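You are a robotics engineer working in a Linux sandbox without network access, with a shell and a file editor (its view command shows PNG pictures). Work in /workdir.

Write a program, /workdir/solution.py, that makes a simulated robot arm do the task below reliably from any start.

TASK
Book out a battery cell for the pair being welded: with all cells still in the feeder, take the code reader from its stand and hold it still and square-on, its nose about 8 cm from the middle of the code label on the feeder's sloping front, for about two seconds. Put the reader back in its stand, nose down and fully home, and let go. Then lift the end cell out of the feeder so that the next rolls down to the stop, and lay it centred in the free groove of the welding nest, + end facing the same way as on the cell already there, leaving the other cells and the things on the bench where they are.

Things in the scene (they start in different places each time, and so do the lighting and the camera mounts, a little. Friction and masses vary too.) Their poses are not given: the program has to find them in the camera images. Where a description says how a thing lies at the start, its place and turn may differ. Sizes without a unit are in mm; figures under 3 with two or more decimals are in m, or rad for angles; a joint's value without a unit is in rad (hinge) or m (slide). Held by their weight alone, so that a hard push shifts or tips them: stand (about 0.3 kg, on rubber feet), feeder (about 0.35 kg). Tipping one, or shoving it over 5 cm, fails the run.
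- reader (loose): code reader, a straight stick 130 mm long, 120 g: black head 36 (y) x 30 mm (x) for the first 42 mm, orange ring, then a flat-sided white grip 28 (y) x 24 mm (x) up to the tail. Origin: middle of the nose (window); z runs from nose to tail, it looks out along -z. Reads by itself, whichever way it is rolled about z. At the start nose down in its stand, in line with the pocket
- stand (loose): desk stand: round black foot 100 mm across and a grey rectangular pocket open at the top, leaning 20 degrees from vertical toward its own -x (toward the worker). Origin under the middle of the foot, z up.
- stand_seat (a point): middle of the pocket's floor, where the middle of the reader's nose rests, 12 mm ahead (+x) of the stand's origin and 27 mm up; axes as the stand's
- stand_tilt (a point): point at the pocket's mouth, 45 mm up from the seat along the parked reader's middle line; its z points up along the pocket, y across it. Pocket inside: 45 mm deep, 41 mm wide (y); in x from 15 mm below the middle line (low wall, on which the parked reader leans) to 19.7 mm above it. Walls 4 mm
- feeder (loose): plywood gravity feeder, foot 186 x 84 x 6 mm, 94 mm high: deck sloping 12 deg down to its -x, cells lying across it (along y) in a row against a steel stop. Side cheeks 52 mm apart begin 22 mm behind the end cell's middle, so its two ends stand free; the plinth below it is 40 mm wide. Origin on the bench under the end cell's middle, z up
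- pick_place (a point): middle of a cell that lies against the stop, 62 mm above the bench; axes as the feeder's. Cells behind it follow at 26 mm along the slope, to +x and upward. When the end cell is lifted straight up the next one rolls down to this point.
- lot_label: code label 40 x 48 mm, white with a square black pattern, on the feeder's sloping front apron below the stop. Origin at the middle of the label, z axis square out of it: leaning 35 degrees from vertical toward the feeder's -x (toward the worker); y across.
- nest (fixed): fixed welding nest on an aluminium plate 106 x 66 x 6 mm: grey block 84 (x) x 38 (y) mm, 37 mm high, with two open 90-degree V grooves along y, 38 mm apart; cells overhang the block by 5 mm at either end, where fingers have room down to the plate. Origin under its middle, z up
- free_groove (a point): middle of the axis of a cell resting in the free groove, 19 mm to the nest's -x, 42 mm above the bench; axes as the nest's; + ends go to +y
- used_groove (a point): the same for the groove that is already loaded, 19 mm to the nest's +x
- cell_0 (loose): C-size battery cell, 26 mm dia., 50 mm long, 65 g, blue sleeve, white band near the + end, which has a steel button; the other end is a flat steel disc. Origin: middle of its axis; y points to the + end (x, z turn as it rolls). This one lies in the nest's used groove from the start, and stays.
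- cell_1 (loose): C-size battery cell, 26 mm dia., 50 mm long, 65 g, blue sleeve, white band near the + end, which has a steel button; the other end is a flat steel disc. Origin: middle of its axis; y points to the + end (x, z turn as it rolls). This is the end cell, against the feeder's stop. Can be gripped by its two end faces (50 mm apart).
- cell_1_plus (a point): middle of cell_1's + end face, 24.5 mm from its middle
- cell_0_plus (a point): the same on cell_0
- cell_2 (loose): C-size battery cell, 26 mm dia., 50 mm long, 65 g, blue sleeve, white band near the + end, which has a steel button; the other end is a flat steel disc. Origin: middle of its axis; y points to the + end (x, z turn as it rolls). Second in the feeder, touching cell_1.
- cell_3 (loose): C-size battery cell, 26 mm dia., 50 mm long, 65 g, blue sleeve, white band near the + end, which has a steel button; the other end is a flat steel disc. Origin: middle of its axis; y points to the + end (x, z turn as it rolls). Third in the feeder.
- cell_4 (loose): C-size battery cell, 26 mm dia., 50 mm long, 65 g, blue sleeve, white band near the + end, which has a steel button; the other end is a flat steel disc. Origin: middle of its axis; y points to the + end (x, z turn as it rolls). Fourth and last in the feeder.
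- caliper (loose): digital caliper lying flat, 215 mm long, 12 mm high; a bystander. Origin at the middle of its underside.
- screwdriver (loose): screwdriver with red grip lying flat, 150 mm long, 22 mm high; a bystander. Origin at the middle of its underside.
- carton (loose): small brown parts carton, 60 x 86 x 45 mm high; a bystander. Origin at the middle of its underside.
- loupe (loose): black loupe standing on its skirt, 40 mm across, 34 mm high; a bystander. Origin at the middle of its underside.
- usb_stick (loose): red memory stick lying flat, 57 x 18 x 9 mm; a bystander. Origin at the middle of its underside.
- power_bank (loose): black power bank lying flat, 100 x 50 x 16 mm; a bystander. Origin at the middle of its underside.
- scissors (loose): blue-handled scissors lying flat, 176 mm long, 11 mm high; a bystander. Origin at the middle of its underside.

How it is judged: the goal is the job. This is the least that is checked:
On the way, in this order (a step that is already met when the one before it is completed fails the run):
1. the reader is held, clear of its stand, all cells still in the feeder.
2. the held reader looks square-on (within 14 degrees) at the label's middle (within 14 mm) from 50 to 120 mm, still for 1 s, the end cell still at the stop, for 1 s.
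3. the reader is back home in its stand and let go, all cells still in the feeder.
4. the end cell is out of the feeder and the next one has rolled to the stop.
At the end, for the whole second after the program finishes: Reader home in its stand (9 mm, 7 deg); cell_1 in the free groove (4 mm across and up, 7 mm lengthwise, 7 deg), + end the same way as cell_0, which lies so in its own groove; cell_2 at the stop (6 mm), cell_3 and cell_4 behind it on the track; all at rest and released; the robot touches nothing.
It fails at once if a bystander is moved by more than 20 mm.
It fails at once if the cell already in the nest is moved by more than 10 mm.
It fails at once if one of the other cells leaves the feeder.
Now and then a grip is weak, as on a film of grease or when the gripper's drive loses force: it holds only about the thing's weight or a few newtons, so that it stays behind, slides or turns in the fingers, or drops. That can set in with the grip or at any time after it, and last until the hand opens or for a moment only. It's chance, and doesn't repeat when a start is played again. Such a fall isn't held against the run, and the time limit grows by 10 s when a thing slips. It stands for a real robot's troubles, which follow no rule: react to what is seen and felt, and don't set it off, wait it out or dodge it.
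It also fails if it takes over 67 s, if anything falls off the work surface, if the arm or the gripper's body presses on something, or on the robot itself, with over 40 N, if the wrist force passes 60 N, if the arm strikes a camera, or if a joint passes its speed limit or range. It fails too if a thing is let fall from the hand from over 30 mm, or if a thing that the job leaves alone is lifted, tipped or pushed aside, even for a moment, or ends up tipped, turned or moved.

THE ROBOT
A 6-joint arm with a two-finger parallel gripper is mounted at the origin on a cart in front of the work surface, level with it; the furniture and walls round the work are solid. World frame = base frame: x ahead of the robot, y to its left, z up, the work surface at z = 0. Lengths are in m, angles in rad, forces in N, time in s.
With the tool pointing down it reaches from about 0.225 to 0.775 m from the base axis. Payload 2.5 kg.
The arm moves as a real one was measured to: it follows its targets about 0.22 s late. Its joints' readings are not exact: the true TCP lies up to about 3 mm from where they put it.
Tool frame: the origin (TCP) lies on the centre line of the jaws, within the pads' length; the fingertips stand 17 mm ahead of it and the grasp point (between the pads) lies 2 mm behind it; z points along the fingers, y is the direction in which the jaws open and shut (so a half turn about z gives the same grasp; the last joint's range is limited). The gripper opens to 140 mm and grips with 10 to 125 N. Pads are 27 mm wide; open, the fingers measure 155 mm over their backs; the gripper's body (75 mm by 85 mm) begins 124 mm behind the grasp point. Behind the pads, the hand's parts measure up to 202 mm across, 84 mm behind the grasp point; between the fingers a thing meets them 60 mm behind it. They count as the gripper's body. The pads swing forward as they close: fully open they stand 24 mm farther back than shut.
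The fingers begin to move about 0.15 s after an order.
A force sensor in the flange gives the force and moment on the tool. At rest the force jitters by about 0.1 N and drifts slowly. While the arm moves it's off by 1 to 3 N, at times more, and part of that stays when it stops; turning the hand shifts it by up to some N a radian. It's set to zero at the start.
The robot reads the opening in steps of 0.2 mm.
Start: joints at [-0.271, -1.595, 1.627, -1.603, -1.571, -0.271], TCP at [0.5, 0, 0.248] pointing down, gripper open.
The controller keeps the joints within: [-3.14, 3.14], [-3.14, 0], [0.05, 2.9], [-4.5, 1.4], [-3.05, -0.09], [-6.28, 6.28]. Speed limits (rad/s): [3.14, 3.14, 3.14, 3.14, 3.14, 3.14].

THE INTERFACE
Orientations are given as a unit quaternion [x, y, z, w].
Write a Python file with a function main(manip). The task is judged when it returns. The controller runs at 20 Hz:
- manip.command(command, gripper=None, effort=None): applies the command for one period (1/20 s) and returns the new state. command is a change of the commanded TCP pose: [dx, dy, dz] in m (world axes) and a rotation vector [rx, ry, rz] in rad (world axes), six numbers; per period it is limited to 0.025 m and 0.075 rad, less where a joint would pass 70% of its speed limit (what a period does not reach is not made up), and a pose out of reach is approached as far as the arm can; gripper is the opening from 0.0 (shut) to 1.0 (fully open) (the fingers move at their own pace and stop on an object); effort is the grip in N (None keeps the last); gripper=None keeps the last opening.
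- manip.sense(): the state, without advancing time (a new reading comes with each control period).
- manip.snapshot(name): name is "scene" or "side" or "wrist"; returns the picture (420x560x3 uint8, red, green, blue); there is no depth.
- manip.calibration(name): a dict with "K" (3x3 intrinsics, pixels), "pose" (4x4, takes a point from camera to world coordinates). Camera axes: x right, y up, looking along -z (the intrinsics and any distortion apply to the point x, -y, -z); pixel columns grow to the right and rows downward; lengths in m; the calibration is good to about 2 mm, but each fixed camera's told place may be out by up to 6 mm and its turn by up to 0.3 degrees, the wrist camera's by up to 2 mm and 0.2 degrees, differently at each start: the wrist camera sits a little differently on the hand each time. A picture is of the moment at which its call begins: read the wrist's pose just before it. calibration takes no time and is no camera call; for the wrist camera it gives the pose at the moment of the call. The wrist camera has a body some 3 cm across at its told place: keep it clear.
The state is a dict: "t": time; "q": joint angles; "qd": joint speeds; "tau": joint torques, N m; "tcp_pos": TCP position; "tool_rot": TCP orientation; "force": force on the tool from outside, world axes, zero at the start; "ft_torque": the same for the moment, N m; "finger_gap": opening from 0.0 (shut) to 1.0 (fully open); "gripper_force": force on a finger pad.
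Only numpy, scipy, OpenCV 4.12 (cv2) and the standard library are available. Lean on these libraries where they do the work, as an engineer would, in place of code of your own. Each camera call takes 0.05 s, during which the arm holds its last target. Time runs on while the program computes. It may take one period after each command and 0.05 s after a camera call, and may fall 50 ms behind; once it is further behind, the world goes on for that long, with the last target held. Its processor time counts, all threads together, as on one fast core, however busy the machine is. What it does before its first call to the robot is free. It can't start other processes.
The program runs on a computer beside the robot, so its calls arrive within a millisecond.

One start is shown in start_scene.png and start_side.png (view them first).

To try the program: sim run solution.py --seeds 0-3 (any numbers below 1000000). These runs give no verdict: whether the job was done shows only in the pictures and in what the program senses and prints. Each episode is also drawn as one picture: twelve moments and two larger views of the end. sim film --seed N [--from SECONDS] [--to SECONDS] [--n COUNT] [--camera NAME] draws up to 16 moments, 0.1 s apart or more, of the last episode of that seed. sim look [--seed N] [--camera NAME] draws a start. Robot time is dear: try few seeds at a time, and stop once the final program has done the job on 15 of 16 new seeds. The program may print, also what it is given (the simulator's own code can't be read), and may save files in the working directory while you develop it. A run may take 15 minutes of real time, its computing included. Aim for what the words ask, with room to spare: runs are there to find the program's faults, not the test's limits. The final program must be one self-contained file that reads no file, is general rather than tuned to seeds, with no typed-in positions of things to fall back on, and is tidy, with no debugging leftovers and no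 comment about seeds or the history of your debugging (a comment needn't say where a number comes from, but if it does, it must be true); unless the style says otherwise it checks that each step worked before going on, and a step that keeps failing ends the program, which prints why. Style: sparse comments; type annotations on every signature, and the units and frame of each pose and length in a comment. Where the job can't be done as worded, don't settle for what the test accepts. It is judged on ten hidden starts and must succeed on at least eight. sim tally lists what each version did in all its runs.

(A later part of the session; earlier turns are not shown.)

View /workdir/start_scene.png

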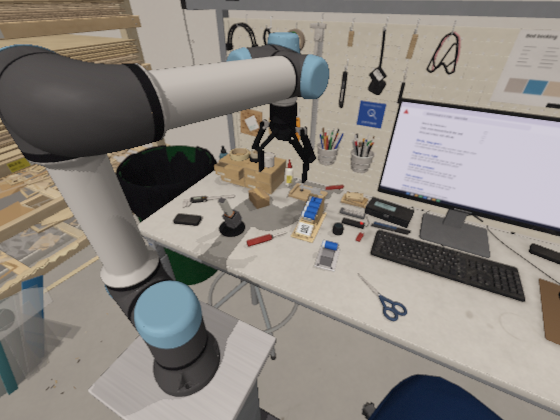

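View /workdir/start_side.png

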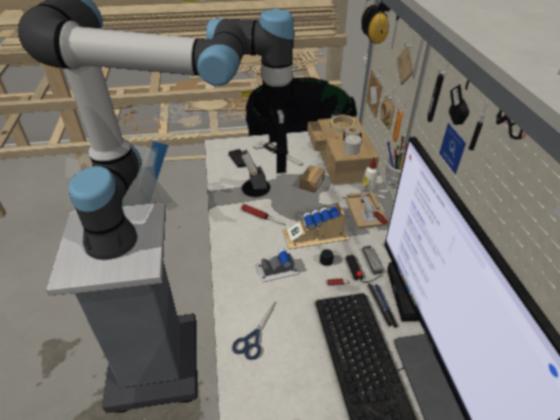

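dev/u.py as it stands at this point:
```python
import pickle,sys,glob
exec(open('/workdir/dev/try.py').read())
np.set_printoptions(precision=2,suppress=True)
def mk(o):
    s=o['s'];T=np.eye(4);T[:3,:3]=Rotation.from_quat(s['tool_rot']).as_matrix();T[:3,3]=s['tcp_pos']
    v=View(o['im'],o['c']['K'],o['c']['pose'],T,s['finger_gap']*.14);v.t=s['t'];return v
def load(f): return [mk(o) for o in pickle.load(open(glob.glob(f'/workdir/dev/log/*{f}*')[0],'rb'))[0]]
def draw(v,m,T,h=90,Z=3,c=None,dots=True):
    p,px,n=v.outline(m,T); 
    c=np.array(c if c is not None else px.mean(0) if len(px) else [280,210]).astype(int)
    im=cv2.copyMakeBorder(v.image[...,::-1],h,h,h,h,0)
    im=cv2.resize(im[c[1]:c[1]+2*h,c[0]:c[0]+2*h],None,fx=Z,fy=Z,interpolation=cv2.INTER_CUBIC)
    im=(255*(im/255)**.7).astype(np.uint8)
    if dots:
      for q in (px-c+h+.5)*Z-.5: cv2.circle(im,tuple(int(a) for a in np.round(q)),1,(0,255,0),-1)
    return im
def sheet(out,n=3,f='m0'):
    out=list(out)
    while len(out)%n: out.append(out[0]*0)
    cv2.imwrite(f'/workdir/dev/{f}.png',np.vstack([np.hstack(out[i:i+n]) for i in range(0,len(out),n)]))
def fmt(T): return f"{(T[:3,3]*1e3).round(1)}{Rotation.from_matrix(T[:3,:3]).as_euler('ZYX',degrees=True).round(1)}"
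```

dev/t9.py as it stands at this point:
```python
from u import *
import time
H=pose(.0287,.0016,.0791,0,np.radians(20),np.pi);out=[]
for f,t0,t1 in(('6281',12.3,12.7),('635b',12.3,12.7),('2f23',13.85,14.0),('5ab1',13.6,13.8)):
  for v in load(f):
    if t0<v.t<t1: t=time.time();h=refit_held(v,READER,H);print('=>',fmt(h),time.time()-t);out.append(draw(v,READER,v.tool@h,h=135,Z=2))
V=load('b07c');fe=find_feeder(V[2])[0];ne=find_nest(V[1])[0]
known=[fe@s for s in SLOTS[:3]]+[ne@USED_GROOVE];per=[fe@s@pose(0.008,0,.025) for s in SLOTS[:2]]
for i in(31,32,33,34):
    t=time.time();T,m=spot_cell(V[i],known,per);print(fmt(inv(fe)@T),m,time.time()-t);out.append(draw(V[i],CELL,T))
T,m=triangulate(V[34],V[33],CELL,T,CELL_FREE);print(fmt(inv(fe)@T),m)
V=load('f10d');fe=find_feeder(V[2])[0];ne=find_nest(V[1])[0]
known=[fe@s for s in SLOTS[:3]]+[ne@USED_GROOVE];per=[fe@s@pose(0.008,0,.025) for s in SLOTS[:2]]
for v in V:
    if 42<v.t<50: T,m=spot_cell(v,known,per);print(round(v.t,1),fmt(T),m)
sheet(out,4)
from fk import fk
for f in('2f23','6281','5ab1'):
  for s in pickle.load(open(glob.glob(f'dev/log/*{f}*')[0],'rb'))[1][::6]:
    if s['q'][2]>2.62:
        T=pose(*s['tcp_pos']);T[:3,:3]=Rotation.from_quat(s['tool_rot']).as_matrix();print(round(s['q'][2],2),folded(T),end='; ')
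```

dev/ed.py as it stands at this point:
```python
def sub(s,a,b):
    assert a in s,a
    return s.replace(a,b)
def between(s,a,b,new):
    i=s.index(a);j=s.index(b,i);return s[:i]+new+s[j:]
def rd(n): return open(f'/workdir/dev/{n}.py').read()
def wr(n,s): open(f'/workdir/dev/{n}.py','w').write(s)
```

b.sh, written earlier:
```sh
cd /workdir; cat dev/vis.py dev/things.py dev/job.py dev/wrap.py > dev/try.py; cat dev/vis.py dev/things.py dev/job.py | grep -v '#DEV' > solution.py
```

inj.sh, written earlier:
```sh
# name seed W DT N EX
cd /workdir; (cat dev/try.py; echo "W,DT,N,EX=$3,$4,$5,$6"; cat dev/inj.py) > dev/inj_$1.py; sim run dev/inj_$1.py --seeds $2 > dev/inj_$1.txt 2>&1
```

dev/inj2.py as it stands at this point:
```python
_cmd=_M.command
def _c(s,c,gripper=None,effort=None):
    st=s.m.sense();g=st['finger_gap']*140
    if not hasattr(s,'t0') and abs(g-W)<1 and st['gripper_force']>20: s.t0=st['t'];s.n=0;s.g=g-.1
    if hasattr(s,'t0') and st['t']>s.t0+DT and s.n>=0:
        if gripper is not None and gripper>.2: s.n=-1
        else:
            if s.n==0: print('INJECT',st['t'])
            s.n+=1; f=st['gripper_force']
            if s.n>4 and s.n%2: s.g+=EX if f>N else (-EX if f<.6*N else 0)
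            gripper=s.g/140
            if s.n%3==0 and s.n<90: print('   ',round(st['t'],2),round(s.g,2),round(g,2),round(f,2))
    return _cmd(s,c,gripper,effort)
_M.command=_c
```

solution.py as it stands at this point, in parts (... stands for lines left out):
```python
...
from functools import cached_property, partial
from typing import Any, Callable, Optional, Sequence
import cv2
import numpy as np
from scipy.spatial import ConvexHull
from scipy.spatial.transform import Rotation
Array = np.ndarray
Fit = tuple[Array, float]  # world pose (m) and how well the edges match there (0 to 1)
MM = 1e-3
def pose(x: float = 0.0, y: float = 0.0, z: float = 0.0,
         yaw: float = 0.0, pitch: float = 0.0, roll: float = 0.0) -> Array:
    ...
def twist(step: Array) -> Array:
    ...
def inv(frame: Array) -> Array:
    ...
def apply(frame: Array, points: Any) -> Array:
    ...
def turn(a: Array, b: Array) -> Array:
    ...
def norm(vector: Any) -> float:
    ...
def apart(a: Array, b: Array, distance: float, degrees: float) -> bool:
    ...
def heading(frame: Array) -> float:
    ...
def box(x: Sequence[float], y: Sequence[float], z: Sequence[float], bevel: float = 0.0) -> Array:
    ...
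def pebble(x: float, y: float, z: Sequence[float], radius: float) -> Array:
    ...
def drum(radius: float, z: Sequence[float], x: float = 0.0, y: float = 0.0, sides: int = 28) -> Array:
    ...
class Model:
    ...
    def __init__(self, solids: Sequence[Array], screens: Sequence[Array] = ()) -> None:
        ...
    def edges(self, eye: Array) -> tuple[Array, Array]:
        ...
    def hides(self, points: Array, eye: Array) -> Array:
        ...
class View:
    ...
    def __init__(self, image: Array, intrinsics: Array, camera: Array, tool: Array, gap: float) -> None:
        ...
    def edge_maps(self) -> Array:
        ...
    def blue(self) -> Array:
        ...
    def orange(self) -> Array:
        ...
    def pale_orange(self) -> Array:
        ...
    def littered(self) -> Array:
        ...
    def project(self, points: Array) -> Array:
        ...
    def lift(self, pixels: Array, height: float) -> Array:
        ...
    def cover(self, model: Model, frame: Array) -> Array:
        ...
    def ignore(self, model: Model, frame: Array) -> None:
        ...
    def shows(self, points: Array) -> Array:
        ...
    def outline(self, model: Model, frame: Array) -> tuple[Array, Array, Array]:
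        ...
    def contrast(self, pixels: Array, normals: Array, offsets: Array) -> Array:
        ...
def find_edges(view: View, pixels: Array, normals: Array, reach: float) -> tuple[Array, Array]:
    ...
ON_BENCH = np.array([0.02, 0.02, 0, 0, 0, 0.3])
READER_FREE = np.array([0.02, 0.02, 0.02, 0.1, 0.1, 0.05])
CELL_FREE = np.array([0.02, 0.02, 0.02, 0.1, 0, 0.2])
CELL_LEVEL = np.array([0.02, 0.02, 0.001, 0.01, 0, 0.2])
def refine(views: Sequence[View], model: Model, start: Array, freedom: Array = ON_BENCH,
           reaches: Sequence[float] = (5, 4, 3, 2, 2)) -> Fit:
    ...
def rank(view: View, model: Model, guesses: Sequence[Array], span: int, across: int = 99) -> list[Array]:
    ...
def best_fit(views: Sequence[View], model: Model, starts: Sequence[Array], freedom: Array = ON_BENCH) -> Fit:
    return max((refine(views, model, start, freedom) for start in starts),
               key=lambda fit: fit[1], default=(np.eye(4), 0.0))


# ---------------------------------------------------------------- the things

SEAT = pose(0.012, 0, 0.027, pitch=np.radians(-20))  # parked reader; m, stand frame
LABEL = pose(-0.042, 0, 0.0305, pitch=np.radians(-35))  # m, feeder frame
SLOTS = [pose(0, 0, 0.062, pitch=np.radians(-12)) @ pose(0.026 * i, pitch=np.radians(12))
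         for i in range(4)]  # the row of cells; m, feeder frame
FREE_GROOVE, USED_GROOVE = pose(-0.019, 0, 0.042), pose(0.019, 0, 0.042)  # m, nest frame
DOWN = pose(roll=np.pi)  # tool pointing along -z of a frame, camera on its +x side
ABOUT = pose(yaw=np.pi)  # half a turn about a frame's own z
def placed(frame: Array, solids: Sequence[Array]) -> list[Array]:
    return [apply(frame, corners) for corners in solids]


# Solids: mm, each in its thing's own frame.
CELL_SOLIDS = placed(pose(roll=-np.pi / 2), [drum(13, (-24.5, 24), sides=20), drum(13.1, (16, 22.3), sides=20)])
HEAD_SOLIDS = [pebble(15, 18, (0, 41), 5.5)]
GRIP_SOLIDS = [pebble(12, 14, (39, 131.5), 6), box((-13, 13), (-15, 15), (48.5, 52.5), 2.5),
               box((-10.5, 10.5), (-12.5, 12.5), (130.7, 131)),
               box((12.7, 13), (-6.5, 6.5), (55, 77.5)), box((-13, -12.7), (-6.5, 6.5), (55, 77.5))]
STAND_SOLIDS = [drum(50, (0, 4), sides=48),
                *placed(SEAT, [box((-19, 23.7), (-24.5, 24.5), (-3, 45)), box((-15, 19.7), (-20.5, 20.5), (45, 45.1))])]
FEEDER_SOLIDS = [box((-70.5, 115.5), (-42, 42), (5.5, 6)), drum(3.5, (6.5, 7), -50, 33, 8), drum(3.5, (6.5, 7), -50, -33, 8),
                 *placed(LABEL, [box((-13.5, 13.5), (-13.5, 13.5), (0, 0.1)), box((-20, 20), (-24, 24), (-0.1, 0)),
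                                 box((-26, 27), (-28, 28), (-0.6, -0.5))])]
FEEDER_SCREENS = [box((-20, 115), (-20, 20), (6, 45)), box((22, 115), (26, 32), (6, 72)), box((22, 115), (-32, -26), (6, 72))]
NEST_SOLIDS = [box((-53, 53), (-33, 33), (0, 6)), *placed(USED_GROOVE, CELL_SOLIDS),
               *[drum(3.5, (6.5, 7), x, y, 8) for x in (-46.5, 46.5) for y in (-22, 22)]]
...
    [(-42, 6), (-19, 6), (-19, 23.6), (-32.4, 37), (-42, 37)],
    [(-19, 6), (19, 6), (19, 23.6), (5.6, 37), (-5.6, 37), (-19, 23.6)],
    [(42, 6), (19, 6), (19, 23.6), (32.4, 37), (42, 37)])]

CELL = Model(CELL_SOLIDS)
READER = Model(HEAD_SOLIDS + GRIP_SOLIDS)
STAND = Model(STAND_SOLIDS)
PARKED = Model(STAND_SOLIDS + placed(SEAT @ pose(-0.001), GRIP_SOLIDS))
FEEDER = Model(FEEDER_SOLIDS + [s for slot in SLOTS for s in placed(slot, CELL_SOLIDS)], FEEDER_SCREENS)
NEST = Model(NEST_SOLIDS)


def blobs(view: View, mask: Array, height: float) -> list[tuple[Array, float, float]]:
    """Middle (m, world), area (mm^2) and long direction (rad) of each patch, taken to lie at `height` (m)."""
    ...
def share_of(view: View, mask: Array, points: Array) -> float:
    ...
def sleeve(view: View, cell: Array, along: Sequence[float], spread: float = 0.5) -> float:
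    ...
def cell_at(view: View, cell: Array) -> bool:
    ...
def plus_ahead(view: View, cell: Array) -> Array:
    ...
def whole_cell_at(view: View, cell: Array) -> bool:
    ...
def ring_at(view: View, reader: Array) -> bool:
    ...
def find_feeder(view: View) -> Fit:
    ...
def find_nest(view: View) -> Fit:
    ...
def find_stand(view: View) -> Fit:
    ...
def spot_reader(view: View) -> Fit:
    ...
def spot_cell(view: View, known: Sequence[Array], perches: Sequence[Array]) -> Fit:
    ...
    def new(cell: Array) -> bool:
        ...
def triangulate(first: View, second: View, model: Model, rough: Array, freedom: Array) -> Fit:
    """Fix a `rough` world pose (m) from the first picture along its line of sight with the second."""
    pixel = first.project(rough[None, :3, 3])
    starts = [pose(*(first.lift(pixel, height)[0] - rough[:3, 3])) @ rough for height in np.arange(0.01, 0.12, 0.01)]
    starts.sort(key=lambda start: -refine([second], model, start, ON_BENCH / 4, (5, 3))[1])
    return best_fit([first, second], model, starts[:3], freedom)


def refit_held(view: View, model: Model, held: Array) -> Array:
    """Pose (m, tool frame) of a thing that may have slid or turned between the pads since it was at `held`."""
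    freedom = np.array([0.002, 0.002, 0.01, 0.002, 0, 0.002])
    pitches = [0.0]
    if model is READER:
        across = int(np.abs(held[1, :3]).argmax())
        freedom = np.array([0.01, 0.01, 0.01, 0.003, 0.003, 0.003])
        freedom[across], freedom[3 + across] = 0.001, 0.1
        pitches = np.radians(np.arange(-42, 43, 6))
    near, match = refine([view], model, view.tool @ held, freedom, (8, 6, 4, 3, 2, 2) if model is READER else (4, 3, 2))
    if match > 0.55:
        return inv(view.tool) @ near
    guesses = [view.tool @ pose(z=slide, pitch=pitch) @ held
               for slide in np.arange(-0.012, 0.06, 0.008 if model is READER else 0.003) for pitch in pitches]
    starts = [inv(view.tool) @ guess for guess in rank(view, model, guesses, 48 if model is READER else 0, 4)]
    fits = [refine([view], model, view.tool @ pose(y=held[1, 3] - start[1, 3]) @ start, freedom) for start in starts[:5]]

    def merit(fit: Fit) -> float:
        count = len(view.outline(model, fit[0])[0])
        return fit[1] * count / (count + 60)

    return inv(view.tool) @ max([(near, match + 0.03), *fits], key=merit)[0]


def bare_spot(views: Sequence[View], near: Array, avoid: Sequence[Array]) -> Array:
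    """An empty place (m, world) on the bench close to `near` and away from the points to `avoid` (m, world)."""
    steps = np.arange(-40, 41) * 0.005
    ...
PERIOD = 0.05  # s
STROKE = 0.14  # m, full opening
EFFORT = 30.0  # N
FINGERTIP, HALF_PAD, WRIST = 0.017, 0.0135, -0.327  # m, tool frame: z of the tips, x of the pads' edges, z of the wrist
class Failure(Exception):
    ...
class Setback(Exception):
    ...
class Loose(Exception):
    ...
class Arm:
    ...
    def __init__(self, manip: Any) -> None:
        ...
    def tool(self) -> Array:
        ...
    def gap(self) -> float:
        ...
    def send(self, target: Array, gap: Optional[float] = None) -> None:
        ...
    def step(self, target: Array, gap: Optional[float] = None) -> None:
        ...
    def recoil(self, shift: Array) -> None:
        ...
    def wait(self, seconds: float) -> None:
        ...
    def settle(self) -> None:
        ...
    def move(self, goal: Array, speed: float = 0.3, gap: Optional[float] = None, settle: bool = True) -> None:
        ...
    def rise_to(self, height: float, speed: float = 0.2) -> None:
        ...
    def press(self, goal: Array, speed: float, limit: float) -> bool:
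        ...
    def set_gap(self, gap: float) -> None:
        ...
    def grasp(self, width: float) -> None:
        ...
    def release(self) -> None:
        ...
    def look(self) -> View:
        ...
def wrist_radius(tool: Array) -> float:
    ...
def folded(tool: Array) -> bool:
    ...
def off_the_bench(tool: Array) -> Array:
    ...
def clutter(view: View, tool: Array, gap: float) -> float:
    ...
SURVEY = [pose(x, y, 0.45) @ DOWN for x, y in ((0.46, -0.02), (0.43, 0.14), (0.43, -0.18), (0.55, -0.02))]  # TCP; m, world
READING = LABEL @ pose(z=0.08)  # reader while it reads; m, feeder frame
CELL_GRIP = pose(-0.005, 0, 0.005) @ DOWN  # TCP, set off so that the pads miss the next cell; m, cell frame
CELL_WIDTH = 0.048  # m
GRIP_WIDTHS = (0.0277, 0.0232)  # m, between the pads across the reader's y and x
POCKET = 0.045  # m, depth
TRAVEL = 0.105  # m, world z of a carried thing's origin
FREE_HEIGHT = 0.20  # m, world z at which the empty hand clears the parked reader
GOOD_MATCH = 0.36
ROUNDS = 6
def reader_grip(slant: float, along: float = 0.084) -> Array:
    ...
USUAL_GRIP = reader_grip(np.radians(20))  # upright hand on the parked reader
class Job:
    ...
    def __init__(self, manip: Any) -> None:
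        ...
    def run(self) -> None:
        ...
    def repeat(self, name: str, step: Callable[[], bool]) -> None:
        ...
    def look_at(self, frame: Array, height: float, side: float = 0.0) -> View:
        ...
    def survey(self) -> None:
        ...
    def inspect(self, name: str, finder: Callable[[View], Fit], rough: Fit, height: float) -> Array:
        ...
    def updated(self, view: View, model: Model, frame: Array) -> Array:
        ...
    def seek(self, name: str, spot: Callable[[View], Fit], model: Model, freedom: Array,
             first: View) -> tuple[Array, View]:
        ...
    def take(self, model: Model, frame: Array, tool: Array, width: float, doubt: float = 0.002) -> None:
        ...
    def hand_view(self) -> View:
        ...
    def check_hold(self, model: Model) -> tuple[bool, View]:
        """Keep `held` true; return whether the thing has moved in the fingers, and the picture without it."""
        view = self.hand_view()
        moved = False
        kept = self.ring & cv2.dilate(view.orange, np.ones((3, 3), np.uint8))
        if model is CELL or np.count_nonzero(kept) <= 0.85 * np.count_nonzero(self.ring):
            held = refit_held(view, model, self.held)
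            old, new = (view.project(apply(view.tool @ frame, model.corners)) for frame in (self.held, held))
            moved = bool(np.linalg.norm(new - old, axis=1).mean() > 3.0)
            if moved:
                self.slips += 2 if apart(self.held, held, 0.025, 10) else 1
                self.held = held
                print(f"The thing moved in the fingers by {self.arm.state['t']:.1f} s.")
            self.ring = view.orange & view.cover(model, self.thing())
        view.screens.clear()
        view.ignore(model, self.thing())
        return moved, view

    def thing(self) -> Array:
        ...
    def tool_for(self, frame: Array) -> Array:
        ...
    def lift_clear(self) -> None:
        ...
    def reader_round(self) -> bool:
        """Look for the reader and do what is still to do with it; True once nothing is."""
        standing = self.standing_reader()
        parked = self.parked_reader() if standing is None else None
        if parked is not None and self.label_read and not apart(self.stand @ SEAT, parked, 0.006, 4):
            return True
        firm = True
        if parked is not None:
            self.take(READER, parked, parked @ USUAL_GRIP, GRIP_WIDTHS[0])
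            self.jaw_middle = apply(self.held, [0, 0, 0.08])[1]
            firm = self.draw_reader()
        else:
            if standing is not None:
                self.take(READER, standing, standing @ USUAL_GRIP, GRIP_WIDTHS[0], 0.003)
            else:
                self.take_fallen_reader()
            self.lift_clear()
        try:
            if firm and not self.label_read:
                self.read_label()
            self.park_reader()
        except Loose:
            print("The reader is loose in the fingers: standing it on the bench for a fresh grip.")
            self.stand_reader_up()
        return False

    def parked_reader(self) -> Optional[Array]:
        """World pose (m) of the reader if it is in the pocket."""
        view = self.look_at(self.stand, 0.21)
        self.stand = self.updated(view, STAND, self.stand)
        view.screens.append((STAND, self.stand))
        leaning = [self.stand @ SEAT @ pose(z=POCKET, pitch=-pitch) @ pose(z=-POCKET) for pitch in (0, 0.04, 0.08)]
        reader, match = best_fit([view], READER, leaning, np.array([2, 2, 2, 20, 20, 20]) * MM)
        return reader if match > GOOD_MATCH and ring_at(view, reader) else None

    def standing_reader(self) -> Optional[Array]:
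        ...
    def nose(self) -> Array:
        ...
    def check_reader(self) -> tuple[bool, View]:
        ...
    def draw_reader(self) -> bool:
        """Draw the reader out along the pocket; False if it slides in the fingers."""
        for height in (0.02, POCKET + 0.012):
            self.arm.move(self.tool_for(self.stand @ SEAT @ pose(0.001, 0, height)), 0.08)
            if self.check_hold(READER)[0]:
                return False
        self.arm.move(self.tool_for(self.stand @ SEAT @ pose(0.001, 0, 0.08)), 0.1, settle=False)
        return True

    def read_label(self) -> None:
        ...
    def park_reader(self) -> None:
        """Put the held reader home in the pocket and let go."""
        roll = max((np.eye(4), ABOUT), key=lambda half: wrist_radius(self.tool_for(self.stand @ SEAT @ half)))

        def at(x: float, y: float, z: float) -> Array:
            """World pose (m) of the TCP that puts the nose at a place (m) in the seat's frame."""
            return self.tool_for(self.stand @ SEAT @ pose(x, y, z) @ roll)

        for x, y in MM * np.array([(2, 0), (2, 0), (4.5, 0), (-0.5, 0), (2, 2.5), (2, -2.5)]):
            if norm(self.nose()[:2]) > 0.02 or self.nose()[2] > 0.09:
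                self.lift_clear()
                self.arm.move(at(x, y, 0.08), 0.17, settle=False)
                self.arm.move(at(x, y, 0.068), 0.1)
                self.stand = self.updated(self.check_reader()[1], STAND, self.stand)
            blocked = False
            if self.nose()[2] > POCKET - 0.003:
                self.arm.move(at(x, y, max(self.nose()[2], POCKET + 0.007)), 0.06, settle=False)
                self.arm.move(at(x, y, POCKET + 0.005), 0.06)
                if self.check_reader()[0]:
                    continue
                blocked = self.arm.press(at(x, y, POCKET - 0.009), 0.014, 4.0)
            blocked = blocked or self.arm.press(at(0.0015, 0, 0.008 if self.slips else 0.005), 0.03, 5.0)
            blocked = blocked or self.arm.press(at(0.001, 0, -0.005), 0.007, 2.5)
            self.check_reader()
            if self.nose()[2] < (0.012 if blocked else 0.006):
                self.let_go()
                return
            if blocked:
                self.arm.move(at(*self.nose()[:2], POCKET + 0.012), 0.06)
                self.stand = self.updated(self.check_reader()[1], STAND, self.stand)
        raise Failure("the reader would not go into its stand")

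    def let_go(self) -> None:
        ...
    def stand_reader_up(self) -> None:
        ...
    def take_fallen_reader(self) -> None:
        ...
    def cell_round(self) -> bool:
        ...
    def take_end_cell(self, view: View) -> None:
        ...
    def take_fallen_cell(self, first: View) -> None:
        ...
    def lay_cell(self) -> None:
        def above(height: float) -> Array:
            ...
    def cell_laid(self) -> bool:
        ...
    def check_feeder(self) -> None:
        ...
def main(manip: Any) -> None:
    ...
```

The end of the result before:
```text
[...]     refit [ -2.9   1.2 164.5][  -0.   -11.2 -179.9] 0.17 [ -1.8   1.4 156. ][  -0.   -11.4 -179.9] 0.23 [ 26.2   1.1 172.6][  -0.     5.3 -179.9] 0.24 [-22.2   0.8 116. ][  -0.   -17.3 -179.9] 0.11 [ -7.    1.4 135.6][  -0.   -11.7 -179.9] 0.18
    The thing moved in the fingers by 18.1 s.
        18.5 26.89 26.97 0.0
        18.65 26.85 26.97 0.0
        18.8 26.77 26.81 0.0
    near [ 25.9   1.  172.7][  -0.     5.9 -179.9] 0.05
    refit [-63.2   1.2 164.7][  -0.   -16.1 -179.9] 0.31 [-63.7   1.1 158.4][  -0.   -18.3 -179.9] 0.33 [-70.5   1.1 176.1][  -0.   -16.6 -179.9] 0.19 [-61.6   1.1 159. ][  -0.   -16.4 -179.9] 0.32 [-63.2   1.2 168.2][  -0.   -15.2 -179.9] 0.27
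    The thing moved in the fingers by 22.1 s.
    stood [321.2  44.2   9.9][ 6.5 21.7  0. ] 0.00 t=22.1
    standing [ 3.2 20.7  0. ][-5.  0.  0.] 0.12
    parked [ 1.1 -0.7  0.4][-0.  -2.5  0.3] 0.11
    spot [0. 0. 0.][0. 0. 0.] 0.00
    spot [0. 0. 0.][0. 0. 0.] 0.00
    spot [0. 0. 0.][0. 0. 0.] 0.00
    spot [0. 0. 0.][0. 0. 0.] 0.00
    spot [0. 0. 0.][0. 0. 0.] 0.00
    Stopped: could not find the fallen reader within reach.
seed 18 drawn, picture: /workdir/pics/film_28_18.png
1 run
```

```bash
cd /workdir; cat > dev/t9.py <<'E'
from u import *
for f,a,b in(('a5fb',9.2,11.2),('a5fb',18,21.6),('96ef',17.4,21.2)):
  print(f,[ (round(float(s['t']),1),round(s['gripper_force'],1),round(norm(s['force']),1)) for s in pickle.load(open(glob.glob(f'dev/log/*{f}*')[0],'rb'))[1][::2] if a<s['t']<b])
V=load('d36d');out=[]
st=find_stand(V[3])[0]
for v in [V[4]]+[v for v in V if 24<v.t<26 and v.gap>.06][:1]:
    s=refine([v],STAND,st)[0];v.screens.append((STAND,s))
    T,m=best_fit([v],READER,[s@SEAT@pose(z=POCKET,pitch=-p)@pose(z=-POCKET) for p in(0,.04,.08)],np.array([2, 2, 2, 20, 20, 20]) * MM);out.append(draw(v,READER,T,Z=4));print(fmt(inv(s@SEAT)@T),m)
sheet(out,2)
E
python3 dev/t9.py
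```

View /workdir/dev/m0.png

```text
a5fb [(9.3, 29.4, 0.7), (9.4, 29.4, 1.6), (9.5, 29.4, 2.4), (9.6, 29.5, 1.3), (9.7, 29.4, 1.2), (9.8, 29.4, 1.3), (9.9, 29.4, 1.5), (10.1, 29.4, 1.7), (10.2, 29.4, 1.5), (10.3, 29.4, 2.2), (10.4, 29.4, 2.9), (10.5, 29.4, 1.5), (10.6, 29.3, 1.2), (10.7, 29.6, 1.3), (10.8, 29.6, 1.1), (10.9, 29.6, 1.0), (11.0, 29.6, 1.4), (11.1, 29.6, 1.4)]
a5fb [(18.1, 29.3, 2.2), (18.2, 29.3, 1.6), (18.3, 29.3, 2.0), (18.4, 29.3, 2.2), (18.5, 29.3, 1.9), (18.6, 29.3, 1.7), (18.7, 29.3, 1.1), (18.8, 29.3, 1.8), (18.9, 29.3, 2.0), (19.0, 29.3, 2.4), (19.1, 29.3, 1.1), (19.2, 29.3, 1.9), (19.3, 29.3, 1.5), (19.4, 29.3, 1.1), (19.5, 29.3, 1.3), (19.6, 29.3, 1.3), (19.8, 29.3, 1.8), (19.9, 29.3, 1.8), (20.0, 29.3, 2.1), (20.1, 29.3, 2.0), (20.2, 29.3, 2.1), (20.3, 29.3, 1.3), (20.4, 29.3, 2.3), (20.5, 29.3, 1.3), (20.6, 29.3, 1.9), (20.7, 29.3, 1.3), (20.8, 29.3, 2.8), (20.9, 29.3, 2.2), (21.0, 29.3, 2.0), (21.1, 29.3, 2.4), (21.2, 29.4, 2.2), (21.3, 30.0, 1.6), (21.4, 30.0, 1.3)]
96ef [(17.4, 29.5, 0.9), (17.6, 29.5, 0.8), (17.7, 29.4, 1.5), (17.8, 29.4, 1.5), (17.9, 29.4, 1.2), (18.0, 29.4, 1.4), (18.1, 29.4, 1.1), (18.2, 29.4, 0.8), (18.3, 29.4, 1.2), (18.4, 29.4, 1.8), (18.5, 29.4, 1.3), (18.6, 29.4, 0.8), (18.7, 29.4, 2.0), (18.8, 29.4, 1.1), (18.9, 29.4, 1.1), (19.0, 29.4, 1.3), (19.1, 29.4, 1.2), (19.3, 29.4, 1.7), (19.4, 29.4, 2.3), (19.5, 29.4, 1.2), (19.6, 29.4, 0.9), (19.7, 29.4, 0.9), (19.8, 29.4, 1.1), (19.9, 29.4, 1.7), (20.0, 20.8, 1.4), (20.1, 33.6, 1.6), (20.2, 33.7, 2.2), (20.3, 33.7, 1.4), (20.4, 33.7, 0.8), (20.5, 33.7, 2.1), (20.6, 33.7, 1.5), (20.7, 33.7, 1.7), (20.8, 33.7, 1.5), (20.9, 33.7, 1.3), (21.0, 33.7, 1.1), (21.1, 33.7, 0.9)]
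[-1.   0.1  0.4][-0.  0.  0.] 0.5899739173872651
[ 2.  -0.1  0.9][ 0.1 -4.7 -0.1] 0.5877928865118369
```

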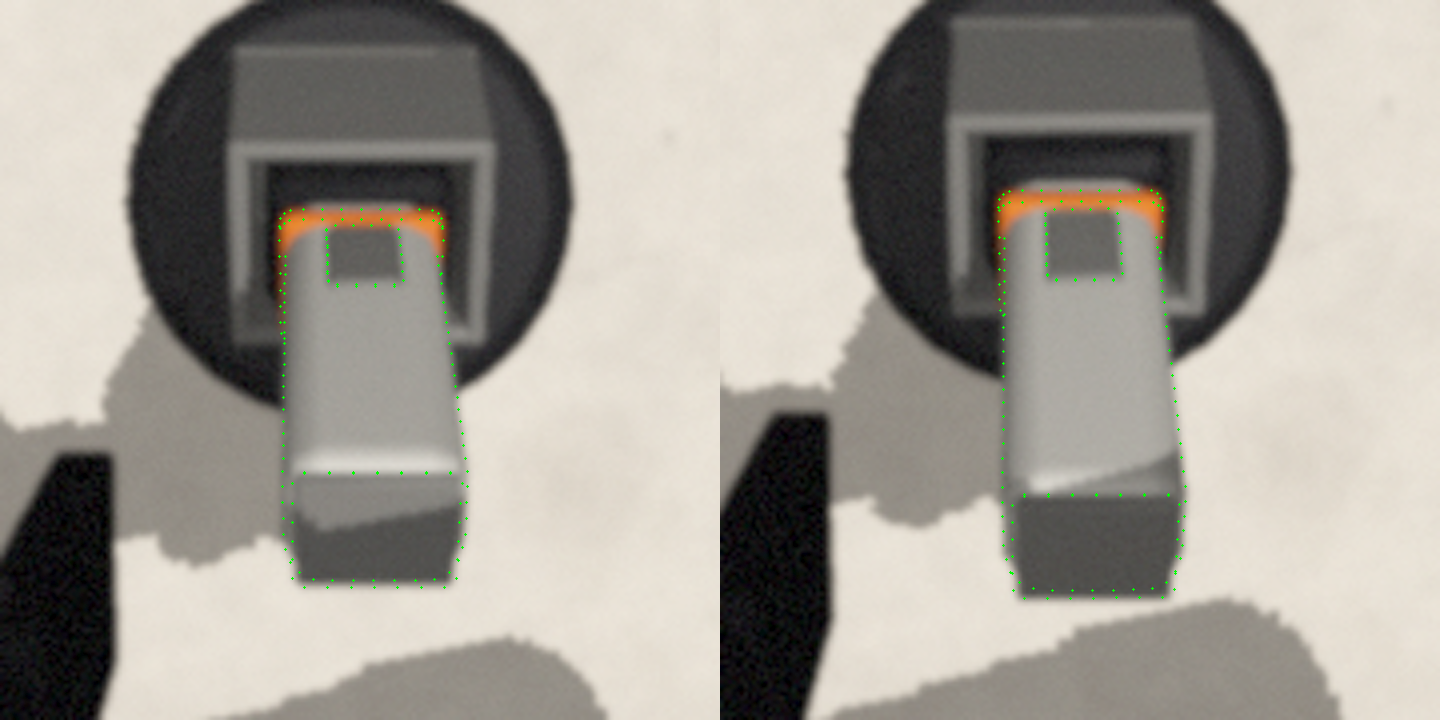

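```bash
cd /workdir/dev; python3 - <<'E'
from ed import *
t=rd('things')
t=sub(t,"SEAT = pose(0.012, 0, 0.027, pitch=np.radians(-20))  # parked reader; m, stand frame","FLOOR = pose(0.012, 0, 0.027, pitch=np.radians(-20))  # middle of the pocket's floor; m, stand frame\nSEAT = FLOOR @ pose(-0.001)  # reader at home, flush with the low wall; m, stand frame")
t=sub(t,"*placed(SEAT, [box((-19","*placed(FLOOR, [box((-19")
t=sub(t,"placed(SEAT @ pose(-0.001), GRIP","placed(SEAT, GRIP")
t=sub(t,'held: Array) -> Array:\n    """Pose (m, tool frame) of a thing that may have slid or turned between the pads since it was at `held`."""','held: Array) -> Fit:\n    """Find a thing that may have slid or turned between the pads since it was at `held` (m, tool frame)."""')
t=sub(t,"return inv(view.tool) @ near","return near, match")
t=sub(t,"return inv(view.tool) @ max([(near, match + 0.03), *fits], key=merit)[0]","return max([(near, match + 0.03), *fits], key=merit)")
wr('things',t)
j=rd('job')
j=between(j,"            held = refit_held(view","        view.screens.clear()","""            frame, match = refit_held(view, model, self.held)
            if match > GOOD_MATCH:
                old, new = (view.project(apply(place, model.corners)) for place in (self.thing(), frame))
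                moved = bool(np.linalg.norm(new - old, axis=1).mean() > 3.0)
                if moved:
                    print(f"The thing moved in the fingers by {self.arm.state['t']:.1f} s.")
                    self.slips += 2 if apart(self.thing(), frame, 0.025, 10) else 1
                    self.held = inv(view.tool) @ frame
                self.ring = view.orange & view.cover(model, self.thing())
            elif self.arm.state["gripper_force"] < 0.5:
                self.arm.held_width = 0.0
                raise Setback("the thing is no longer in the hand")
""")
j=sub(j,"for pitch in (0, 0.04, 0.08)]","for pitch in (0, 0.04, 0.08, 0.11)]")
j=sub(j,"parked, 0.006, 4)","parked, 0.007, 5)")
j=sub(j,"pose(0.001, 0, height)","pose(0.002, 0, height)")
j=sub(j,"pose(0.001, 0, 0.08)","pose(0.002, 0, 0.08)")
j=sub(j,"[(2, 0), (2, 0), (4.5, 0), (-0.5, 0), (2, 2.5), (2, -2.5)]","[(2.5, 0), (2.5, 0), (5, 0), (0, 0), (2.5, 2.5), (2.5, -2.5)]")
j=sub(j,"at(0.0015, 0, 0.008 if self.slips else 0.005)","at(0.0003, 0, 0.008 if self.slips else 0.005)")
j=sub(j,"at(0.001, 0, -0.005)","at(0, 0, -0.005)")
wr('job',j)
i=rd('inj2');i=sub(i,"if s.n>4 and s.n%2: s.g+=EX if f>N else (-EX if f<.6*N else 0)","s.g=min(s.g+.1,N)");i=sub(i,"s.n%3==0 and s.n<90","s.n%10==0");wr('inj2',i)
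E
sh b.sh; cd ..;  sh dev/inj2.sh L 18 27.5 3.2 27.975 0 & sh dev/inj2.sh M 23 27.5 6.5 27.99 0 & sh dev/inj.sh A 20 27.5 7.0 8 6 & sh dev/inj.sh E 21 47.6 1.4 8 6 & wait; grep -v -E "survey|updated" -h dev/inj_[LMAE].txt
```

```text
seed 20: ran (43.27 s, 1.77 s of it while the program computed)
  peaks (forces smoothed over 0.04 s; joint_speed as a share of its limit): {'wrist_N': 15.02, 'joint_speed': 0.55}
  printed:
    dev/log/21873_2071.pkl
    nest [ 481.5 -152.8   -0. ][-8.4  0.   0. ] 0.39
    feeder [557.1 115.1  -0. ][1.3 0.  0. ] 0.52
    stand [462.  305.1  -0. ][17.2  0.   0. ] 0.58
    parked [-0.3 -0.5  0.1][-0.   0.2 -0.3] 0.53
    take [29.   1.5 78.8][   0.    19.9 -179.9] 0.58 t=9.7 f=29.6
    read [-0.7  0.1 80.3][-0.3  0.  -0.2] 0.00 t=15.4
    INJECT 16.475
    Setback at 17.1 s: the thing slipped out of the hand
    parked [3.2 0.1 1.3][ 0.  -7.1 -0.1] 0.10
    spot [410.1 232.1  17.5][163.8  84.7 -38.1] 0.57
    tri [409.8 235.4   8.9][-176.6   82.4  -17. ] 0.54 [409.7 233.6  17.7][-178.4   78.7  -19.3] 0.48
    take [100.7   3.1  60.5][-179.3  -59.6 -179.9] 0.55 t=25.2 f=30.5
    nose [ 2.4  0.  47.6][0. 0. 0.] 1.00
    nose [ 2.4 -0.  48. ][0. 0. 0.] 1.00
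    nose [ 4.9  0.  43.9][0. 0. 0.] 1.00
    nose [-0.1  0.  48.1][0. 0. 0.] 1.00
    nose [ 2.4  2.5 48. ][0. 0. 0.] 1.00
    nose [ 2.4 -2.5 48. ][0. 0. 0.] 1.00
    Stopped: the reader would not go into its stand.
seed 20 drawn, picture: /workdir/pics/film_35_20.png
1 run
seed 21: ran (42.08 s, 1.23 s of it while the program computed)
  peaks (forces smoothed over 0.04 s; joint_speed as a share of its limit): {'wrist_N': 15.84, 'joint_speed': 0.45}
  printed:
    dev/log/21873_f14f.pkl
    nest [ 491.8 -183.9   -0. ][7.7 0.  0. ] 0.48
    feeder [590.4 -45.9   0. ][-11.1   0.    0. ] 0.55
    stand [485.3 199.9  -0. ][-10.3   0.    0. ] 0.66
    parked [-0.3  0.   0.2][0.  0.1 0. ] 0.59
    take [28.7  1.7 78.9][  -0.    19.9 -180. ] 0.57 t=9.7 f=29.6
    read [-1.3  0.1 80.7][-0.2  0.  -0.1] 0.00 t=15.4
    nose [0.1 0.  0.2][0. 0. 0.] 1.00
    parked [-0.1  0.   0.4][ 0.1 -0.6 -0. ] 0.60
    take [4.7 1.3 5.1][ -0.  -0. 180.] 0.58 t=29.8 f=30.0
    near [5.8 1.2 3.4][ -0.  -0. 180.] 0.63
    INJECT 30.925
    near [4.4 1.1 5.1][ -0.  -0. 180.] 0.29
    refit [ 4.9  1.3 50.6][ -0.  -0. 180.] 0.46 [ 5.1  1.3 49.8][ -0.  -0. 180.] 0.47 [ 4.7  1.3 51.4][ -0.  -0. 180.] 0.46 [ 5.3  1.3 49.3][ -0.  -0. 180.] 0.46 [ 4.5  1.3 52.3][ -0.  -0. 180.] 0.46
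    The thing moved in the fingers by 31.5 s.
    near [ 5.3  1.7 47.8][  -0.   -0. -180.] 0.40
    refit [ 6.   1.8 50.8][  -0.   -0. -180.] 0.31 [ 5.2  1.6 48.2][  -0.   -0. -180.] 0.40 [ 5.3  1.8 53. ][  -0.   -0. -180.] 0.31 [ 5.   1.9 54. ][  -0.   -0. -180.] 0.31 [ 5.5  1.6 47. ][  -0.   -0. -180.] 0.40
    laid [ -0.    0.  -11.9][0. 0. 0.] 0.00
    final [0.2 0.7 0.1][-0.4 -0.  -0. ] 0.65
    Done: label read, reader home, cell in the nest, next cell at the stop.
seed 21 drawn, picture: /workdir/pics/film_32_21.png
1 run
seed 18: ran (55.06 s, 1.56 s of it while the program computed)
  peaks (forces smoothed over 0.04 s; joint_speed as a share of its limit): {'wrist_N': 13.1, 'joint_speed': 0.36}
  printed:
    dev/log/21873_0ceb.pkl
    nest [ 402.7 -260.2    0. ][-16.7   0.    0. ] 0.43
    feeder [526.3  66.7  -0. ][6.6 0.  0. ] 0.53
    stand [403.  239.8   0. ][7.8 0.  0. ] 0.60
    parked [0.  0.1 0.4][-0.2 -0.  -0. ] 0.58
    take [28.8  1.8 78.8][  -0.    19.9 -179.9] 0.57 t=10.2 f=29.6
    INJECT 13.1
        13.55 27.98 28.05 1.04
    near [27.3  2.2 84.1][  -0.    18.7 -179.8] 0.17
    refit [-27.    1.5 134.4][  -0.   -14.5 -179.9] 0.20 [-40.2   1.5  82.9][  -0.   -13.6 -179.9] 0.33 [-17.7   1.9  75. ][  -0.   -20.7 -179.8] 0.22 [-23.2   1.3 132.6][   0.   -13.1 -179.9] 0.20 [-42.6   2.1  88.5][  -0.   -14.1 -179.8] 0.39
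    The thing moved in the fingers by 13.7 s.
    The reader is loose in the fingers: standing it on the bench for a fresh grip.
        14.44 27.98 28.05 0.95
        14.94 27.98 28.05 0.95
        15.44 27.98 28.05 0.94
    near [-47.9   2.5  87.3][  -0.   -16.7 -179.8] 0.44
    refit [-49.1   1.8  81.4][  -0.   -19.9 -179.8] 0.47 [-44.    1.5  67.4][  -0.   -19.8 -179.9] 0.44 [-38.2   2.  136.8][  -0.   -17.8 -179.8] 0.38 [-61.9   2.6 130.3][  -0.   -15.6 -179.8] 0.32 [-56.1   2.7 121.6][  -0.   -12.9 -179.8] 0.30
    The thing moved in the fingers by 15.5 s.
        16.29 27.98 28.05 0.95
        16.84 27.98 28.05 0.95
        17.34 27.98 28.05 0.95
        17.84 27.98 28.05 0.95
        18.34 27.98 28.05 0.95
        18.84 27.98 28.05 1.24
    stood [377.6  49.3  -4.5][6.5 0.  0. ] 0.00 t=19.0
    standing [-4.6  1.2 -0. ][0.2 0.  0. ] 0.59
    take [27.5  2.  79.1][  -0.    19.7 -179.9] 0.57 t=24.7 f=29.5
    read [-1.1  0.1 80.6][-0.1  0.  -0.1] 0.00 t=29.0
    nose [ 0.1  0.  -0.1][0. 0. 0.] 1.00
    parked [-0.   0.3  0.4][-0.2 -0.  -0.1] 0.58
    take [5.  1.4 5.1][  0.  -0. 180.] 0.52 t=42.8 f=29.9
    near [5.9 1.3 3.2][  0.  -0. 180.] 0.61
    near [5.6 1.4 3.7][  0.  -0. 180.] 0.63
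    near [5.6 1.4 3.7][  0.  -0. 180.] 0.67
    laid [-0.2 -0.   0.8][-0.  0. -0.] 0.00
    final [-0.9  0.2  0.1][ 0.2  0.  -0. ] 0.64
    Done: label read, reader home, cell in the nest, next cell at the stop.
seed 18 drawn, picture: /workdir/pics/film_34_18.png
1 run
seed 23: stopped at 67.00 s: out of time (67.0 s, 2.56 s of it while the program computed)
  peaks (forces smoothed over 0.04 s; joint_speed as a share of its limit): {'wrist_N': 14.98, 'joint_speed': 0.63}
  printed:
    dev/log/21873_5b8e.pkl
    nest [ 364.9 -240.    -0. ][-2.1  0.   0. ] 0.50
    feeder [587.2  11.8   0. ][-6.  0.  0.] 0.52
    stand [508.9 252.    0. ][3.2 0.  0. ] 0.64
    parked [-0.6  0.2  0.2][-0.4  0.2  0.2] 0.58
    take [29.   1.9 78.6][   0.    20.  -179.9] 0.60 t=10.4 f=29.5
    read [-1.2 -0.1 80.7][-0.1  0.  -0.1] 0.00 t=16.1
    INJECT 16.6333
        17.08 27.99 28.05 0.24
        17.58 27.99 28.05 0.0
        18.08 27.99 28.05 0.0
    near [27.7  1.9 85.5][   0.    21.1 -179.9] 0.13
    refit [  7.7   2.6 130.8][   0.   -13.2 -179.9] 0.21 [-17.5   1.5 134.8][   0.   -11.8 -179.9] 0.37 [-17.1   1.3 132.8][   0.   -11.8 -179.9] 0.37 [-16.6   1.  130.1][   0.   -11.8 -179.9] 0.38 [-11.4   2.2  65.7][   0.   -16.3 -179.9] 0.08
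    The thing moved in the fingers by 18.4 s.
    The reader is loose in the fingers: standing it on the bench for a fresh grip.
        18.98 27.99 28.05 0.0
        19.48 27.99 28.05 0.0
        19.98 27.99 28.05 0.0
        20.48 27.99 28.05 0.0
    near [-14.9   0.9 131.1][   0.   -11.8 -179.9] 0.14
    refit [  9.3   0.7 140.5][   0.   -10.1 -180. ] 0.09 [ 10.1   1.  131.7][   0.    -8.7 -179.9] 0.09 [ 10.5   0.5 124.5][   0.   -10.6 -180. ] 0.12 [  7.1   1.1 146.4][   0.    -9.2 -179.9] 0.12 [-40.5   1.2 128.8][   0.   -17.9 -179.9] 0.30
    Setback at 20.7 s: the thing is no longer in the hand
        21.38 27.99 28.05 0.0
    parked [ 0.4 -2.   0. ][-0.   0.1  0.8] 0.13
    spot [410.3 121.7  14.2][-155.6   -0.4   90.4] 0.55
    tri [413.3 126.5  10.3][-153.1   -0.5   89.8] 0.51 [414.7 124.3  22.4][-152.9   -1.3   92.7] 0.47
    take [60.8  1.8 66. ][  90.5   -0.1 -130.2] 0.52 t=30.3 f=30.9
    nose [ 0.8 -0.   5. ][0. 0. 0.] 1.00
    parked [ 3.9 -0.6  0.9][-0.2 -6.4  0.2] 0.56
    take [29.5  2.2 78.7][  0.  20. 180.] 0.60 t=46.0 f=29.4
    nose [0.2 0.  0.2][0. 0. 0.] 1.00
    parked [-0.3  0.5  0.3][-0.2 -0.1  0.1] 0.58
    take [5.1 1.4 5.2][  0.  -0. 180.] 0.55 t=59.7 f=30.0
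    near [6.3 1.3 2.9][  0.  -0. 180.] 0.58
    near [5.9 1.4 3.7][  0.  -0. 180.] 0.70
    near [5.8 1.3 3.8][  0.  -0. 180.] 0.69
    laid [-0.3 -0.1  0.5][-0.  0. -0.] 0.00
seed 23 drawn, picture: /workdir/pics/film_33_23.png
1 run
```

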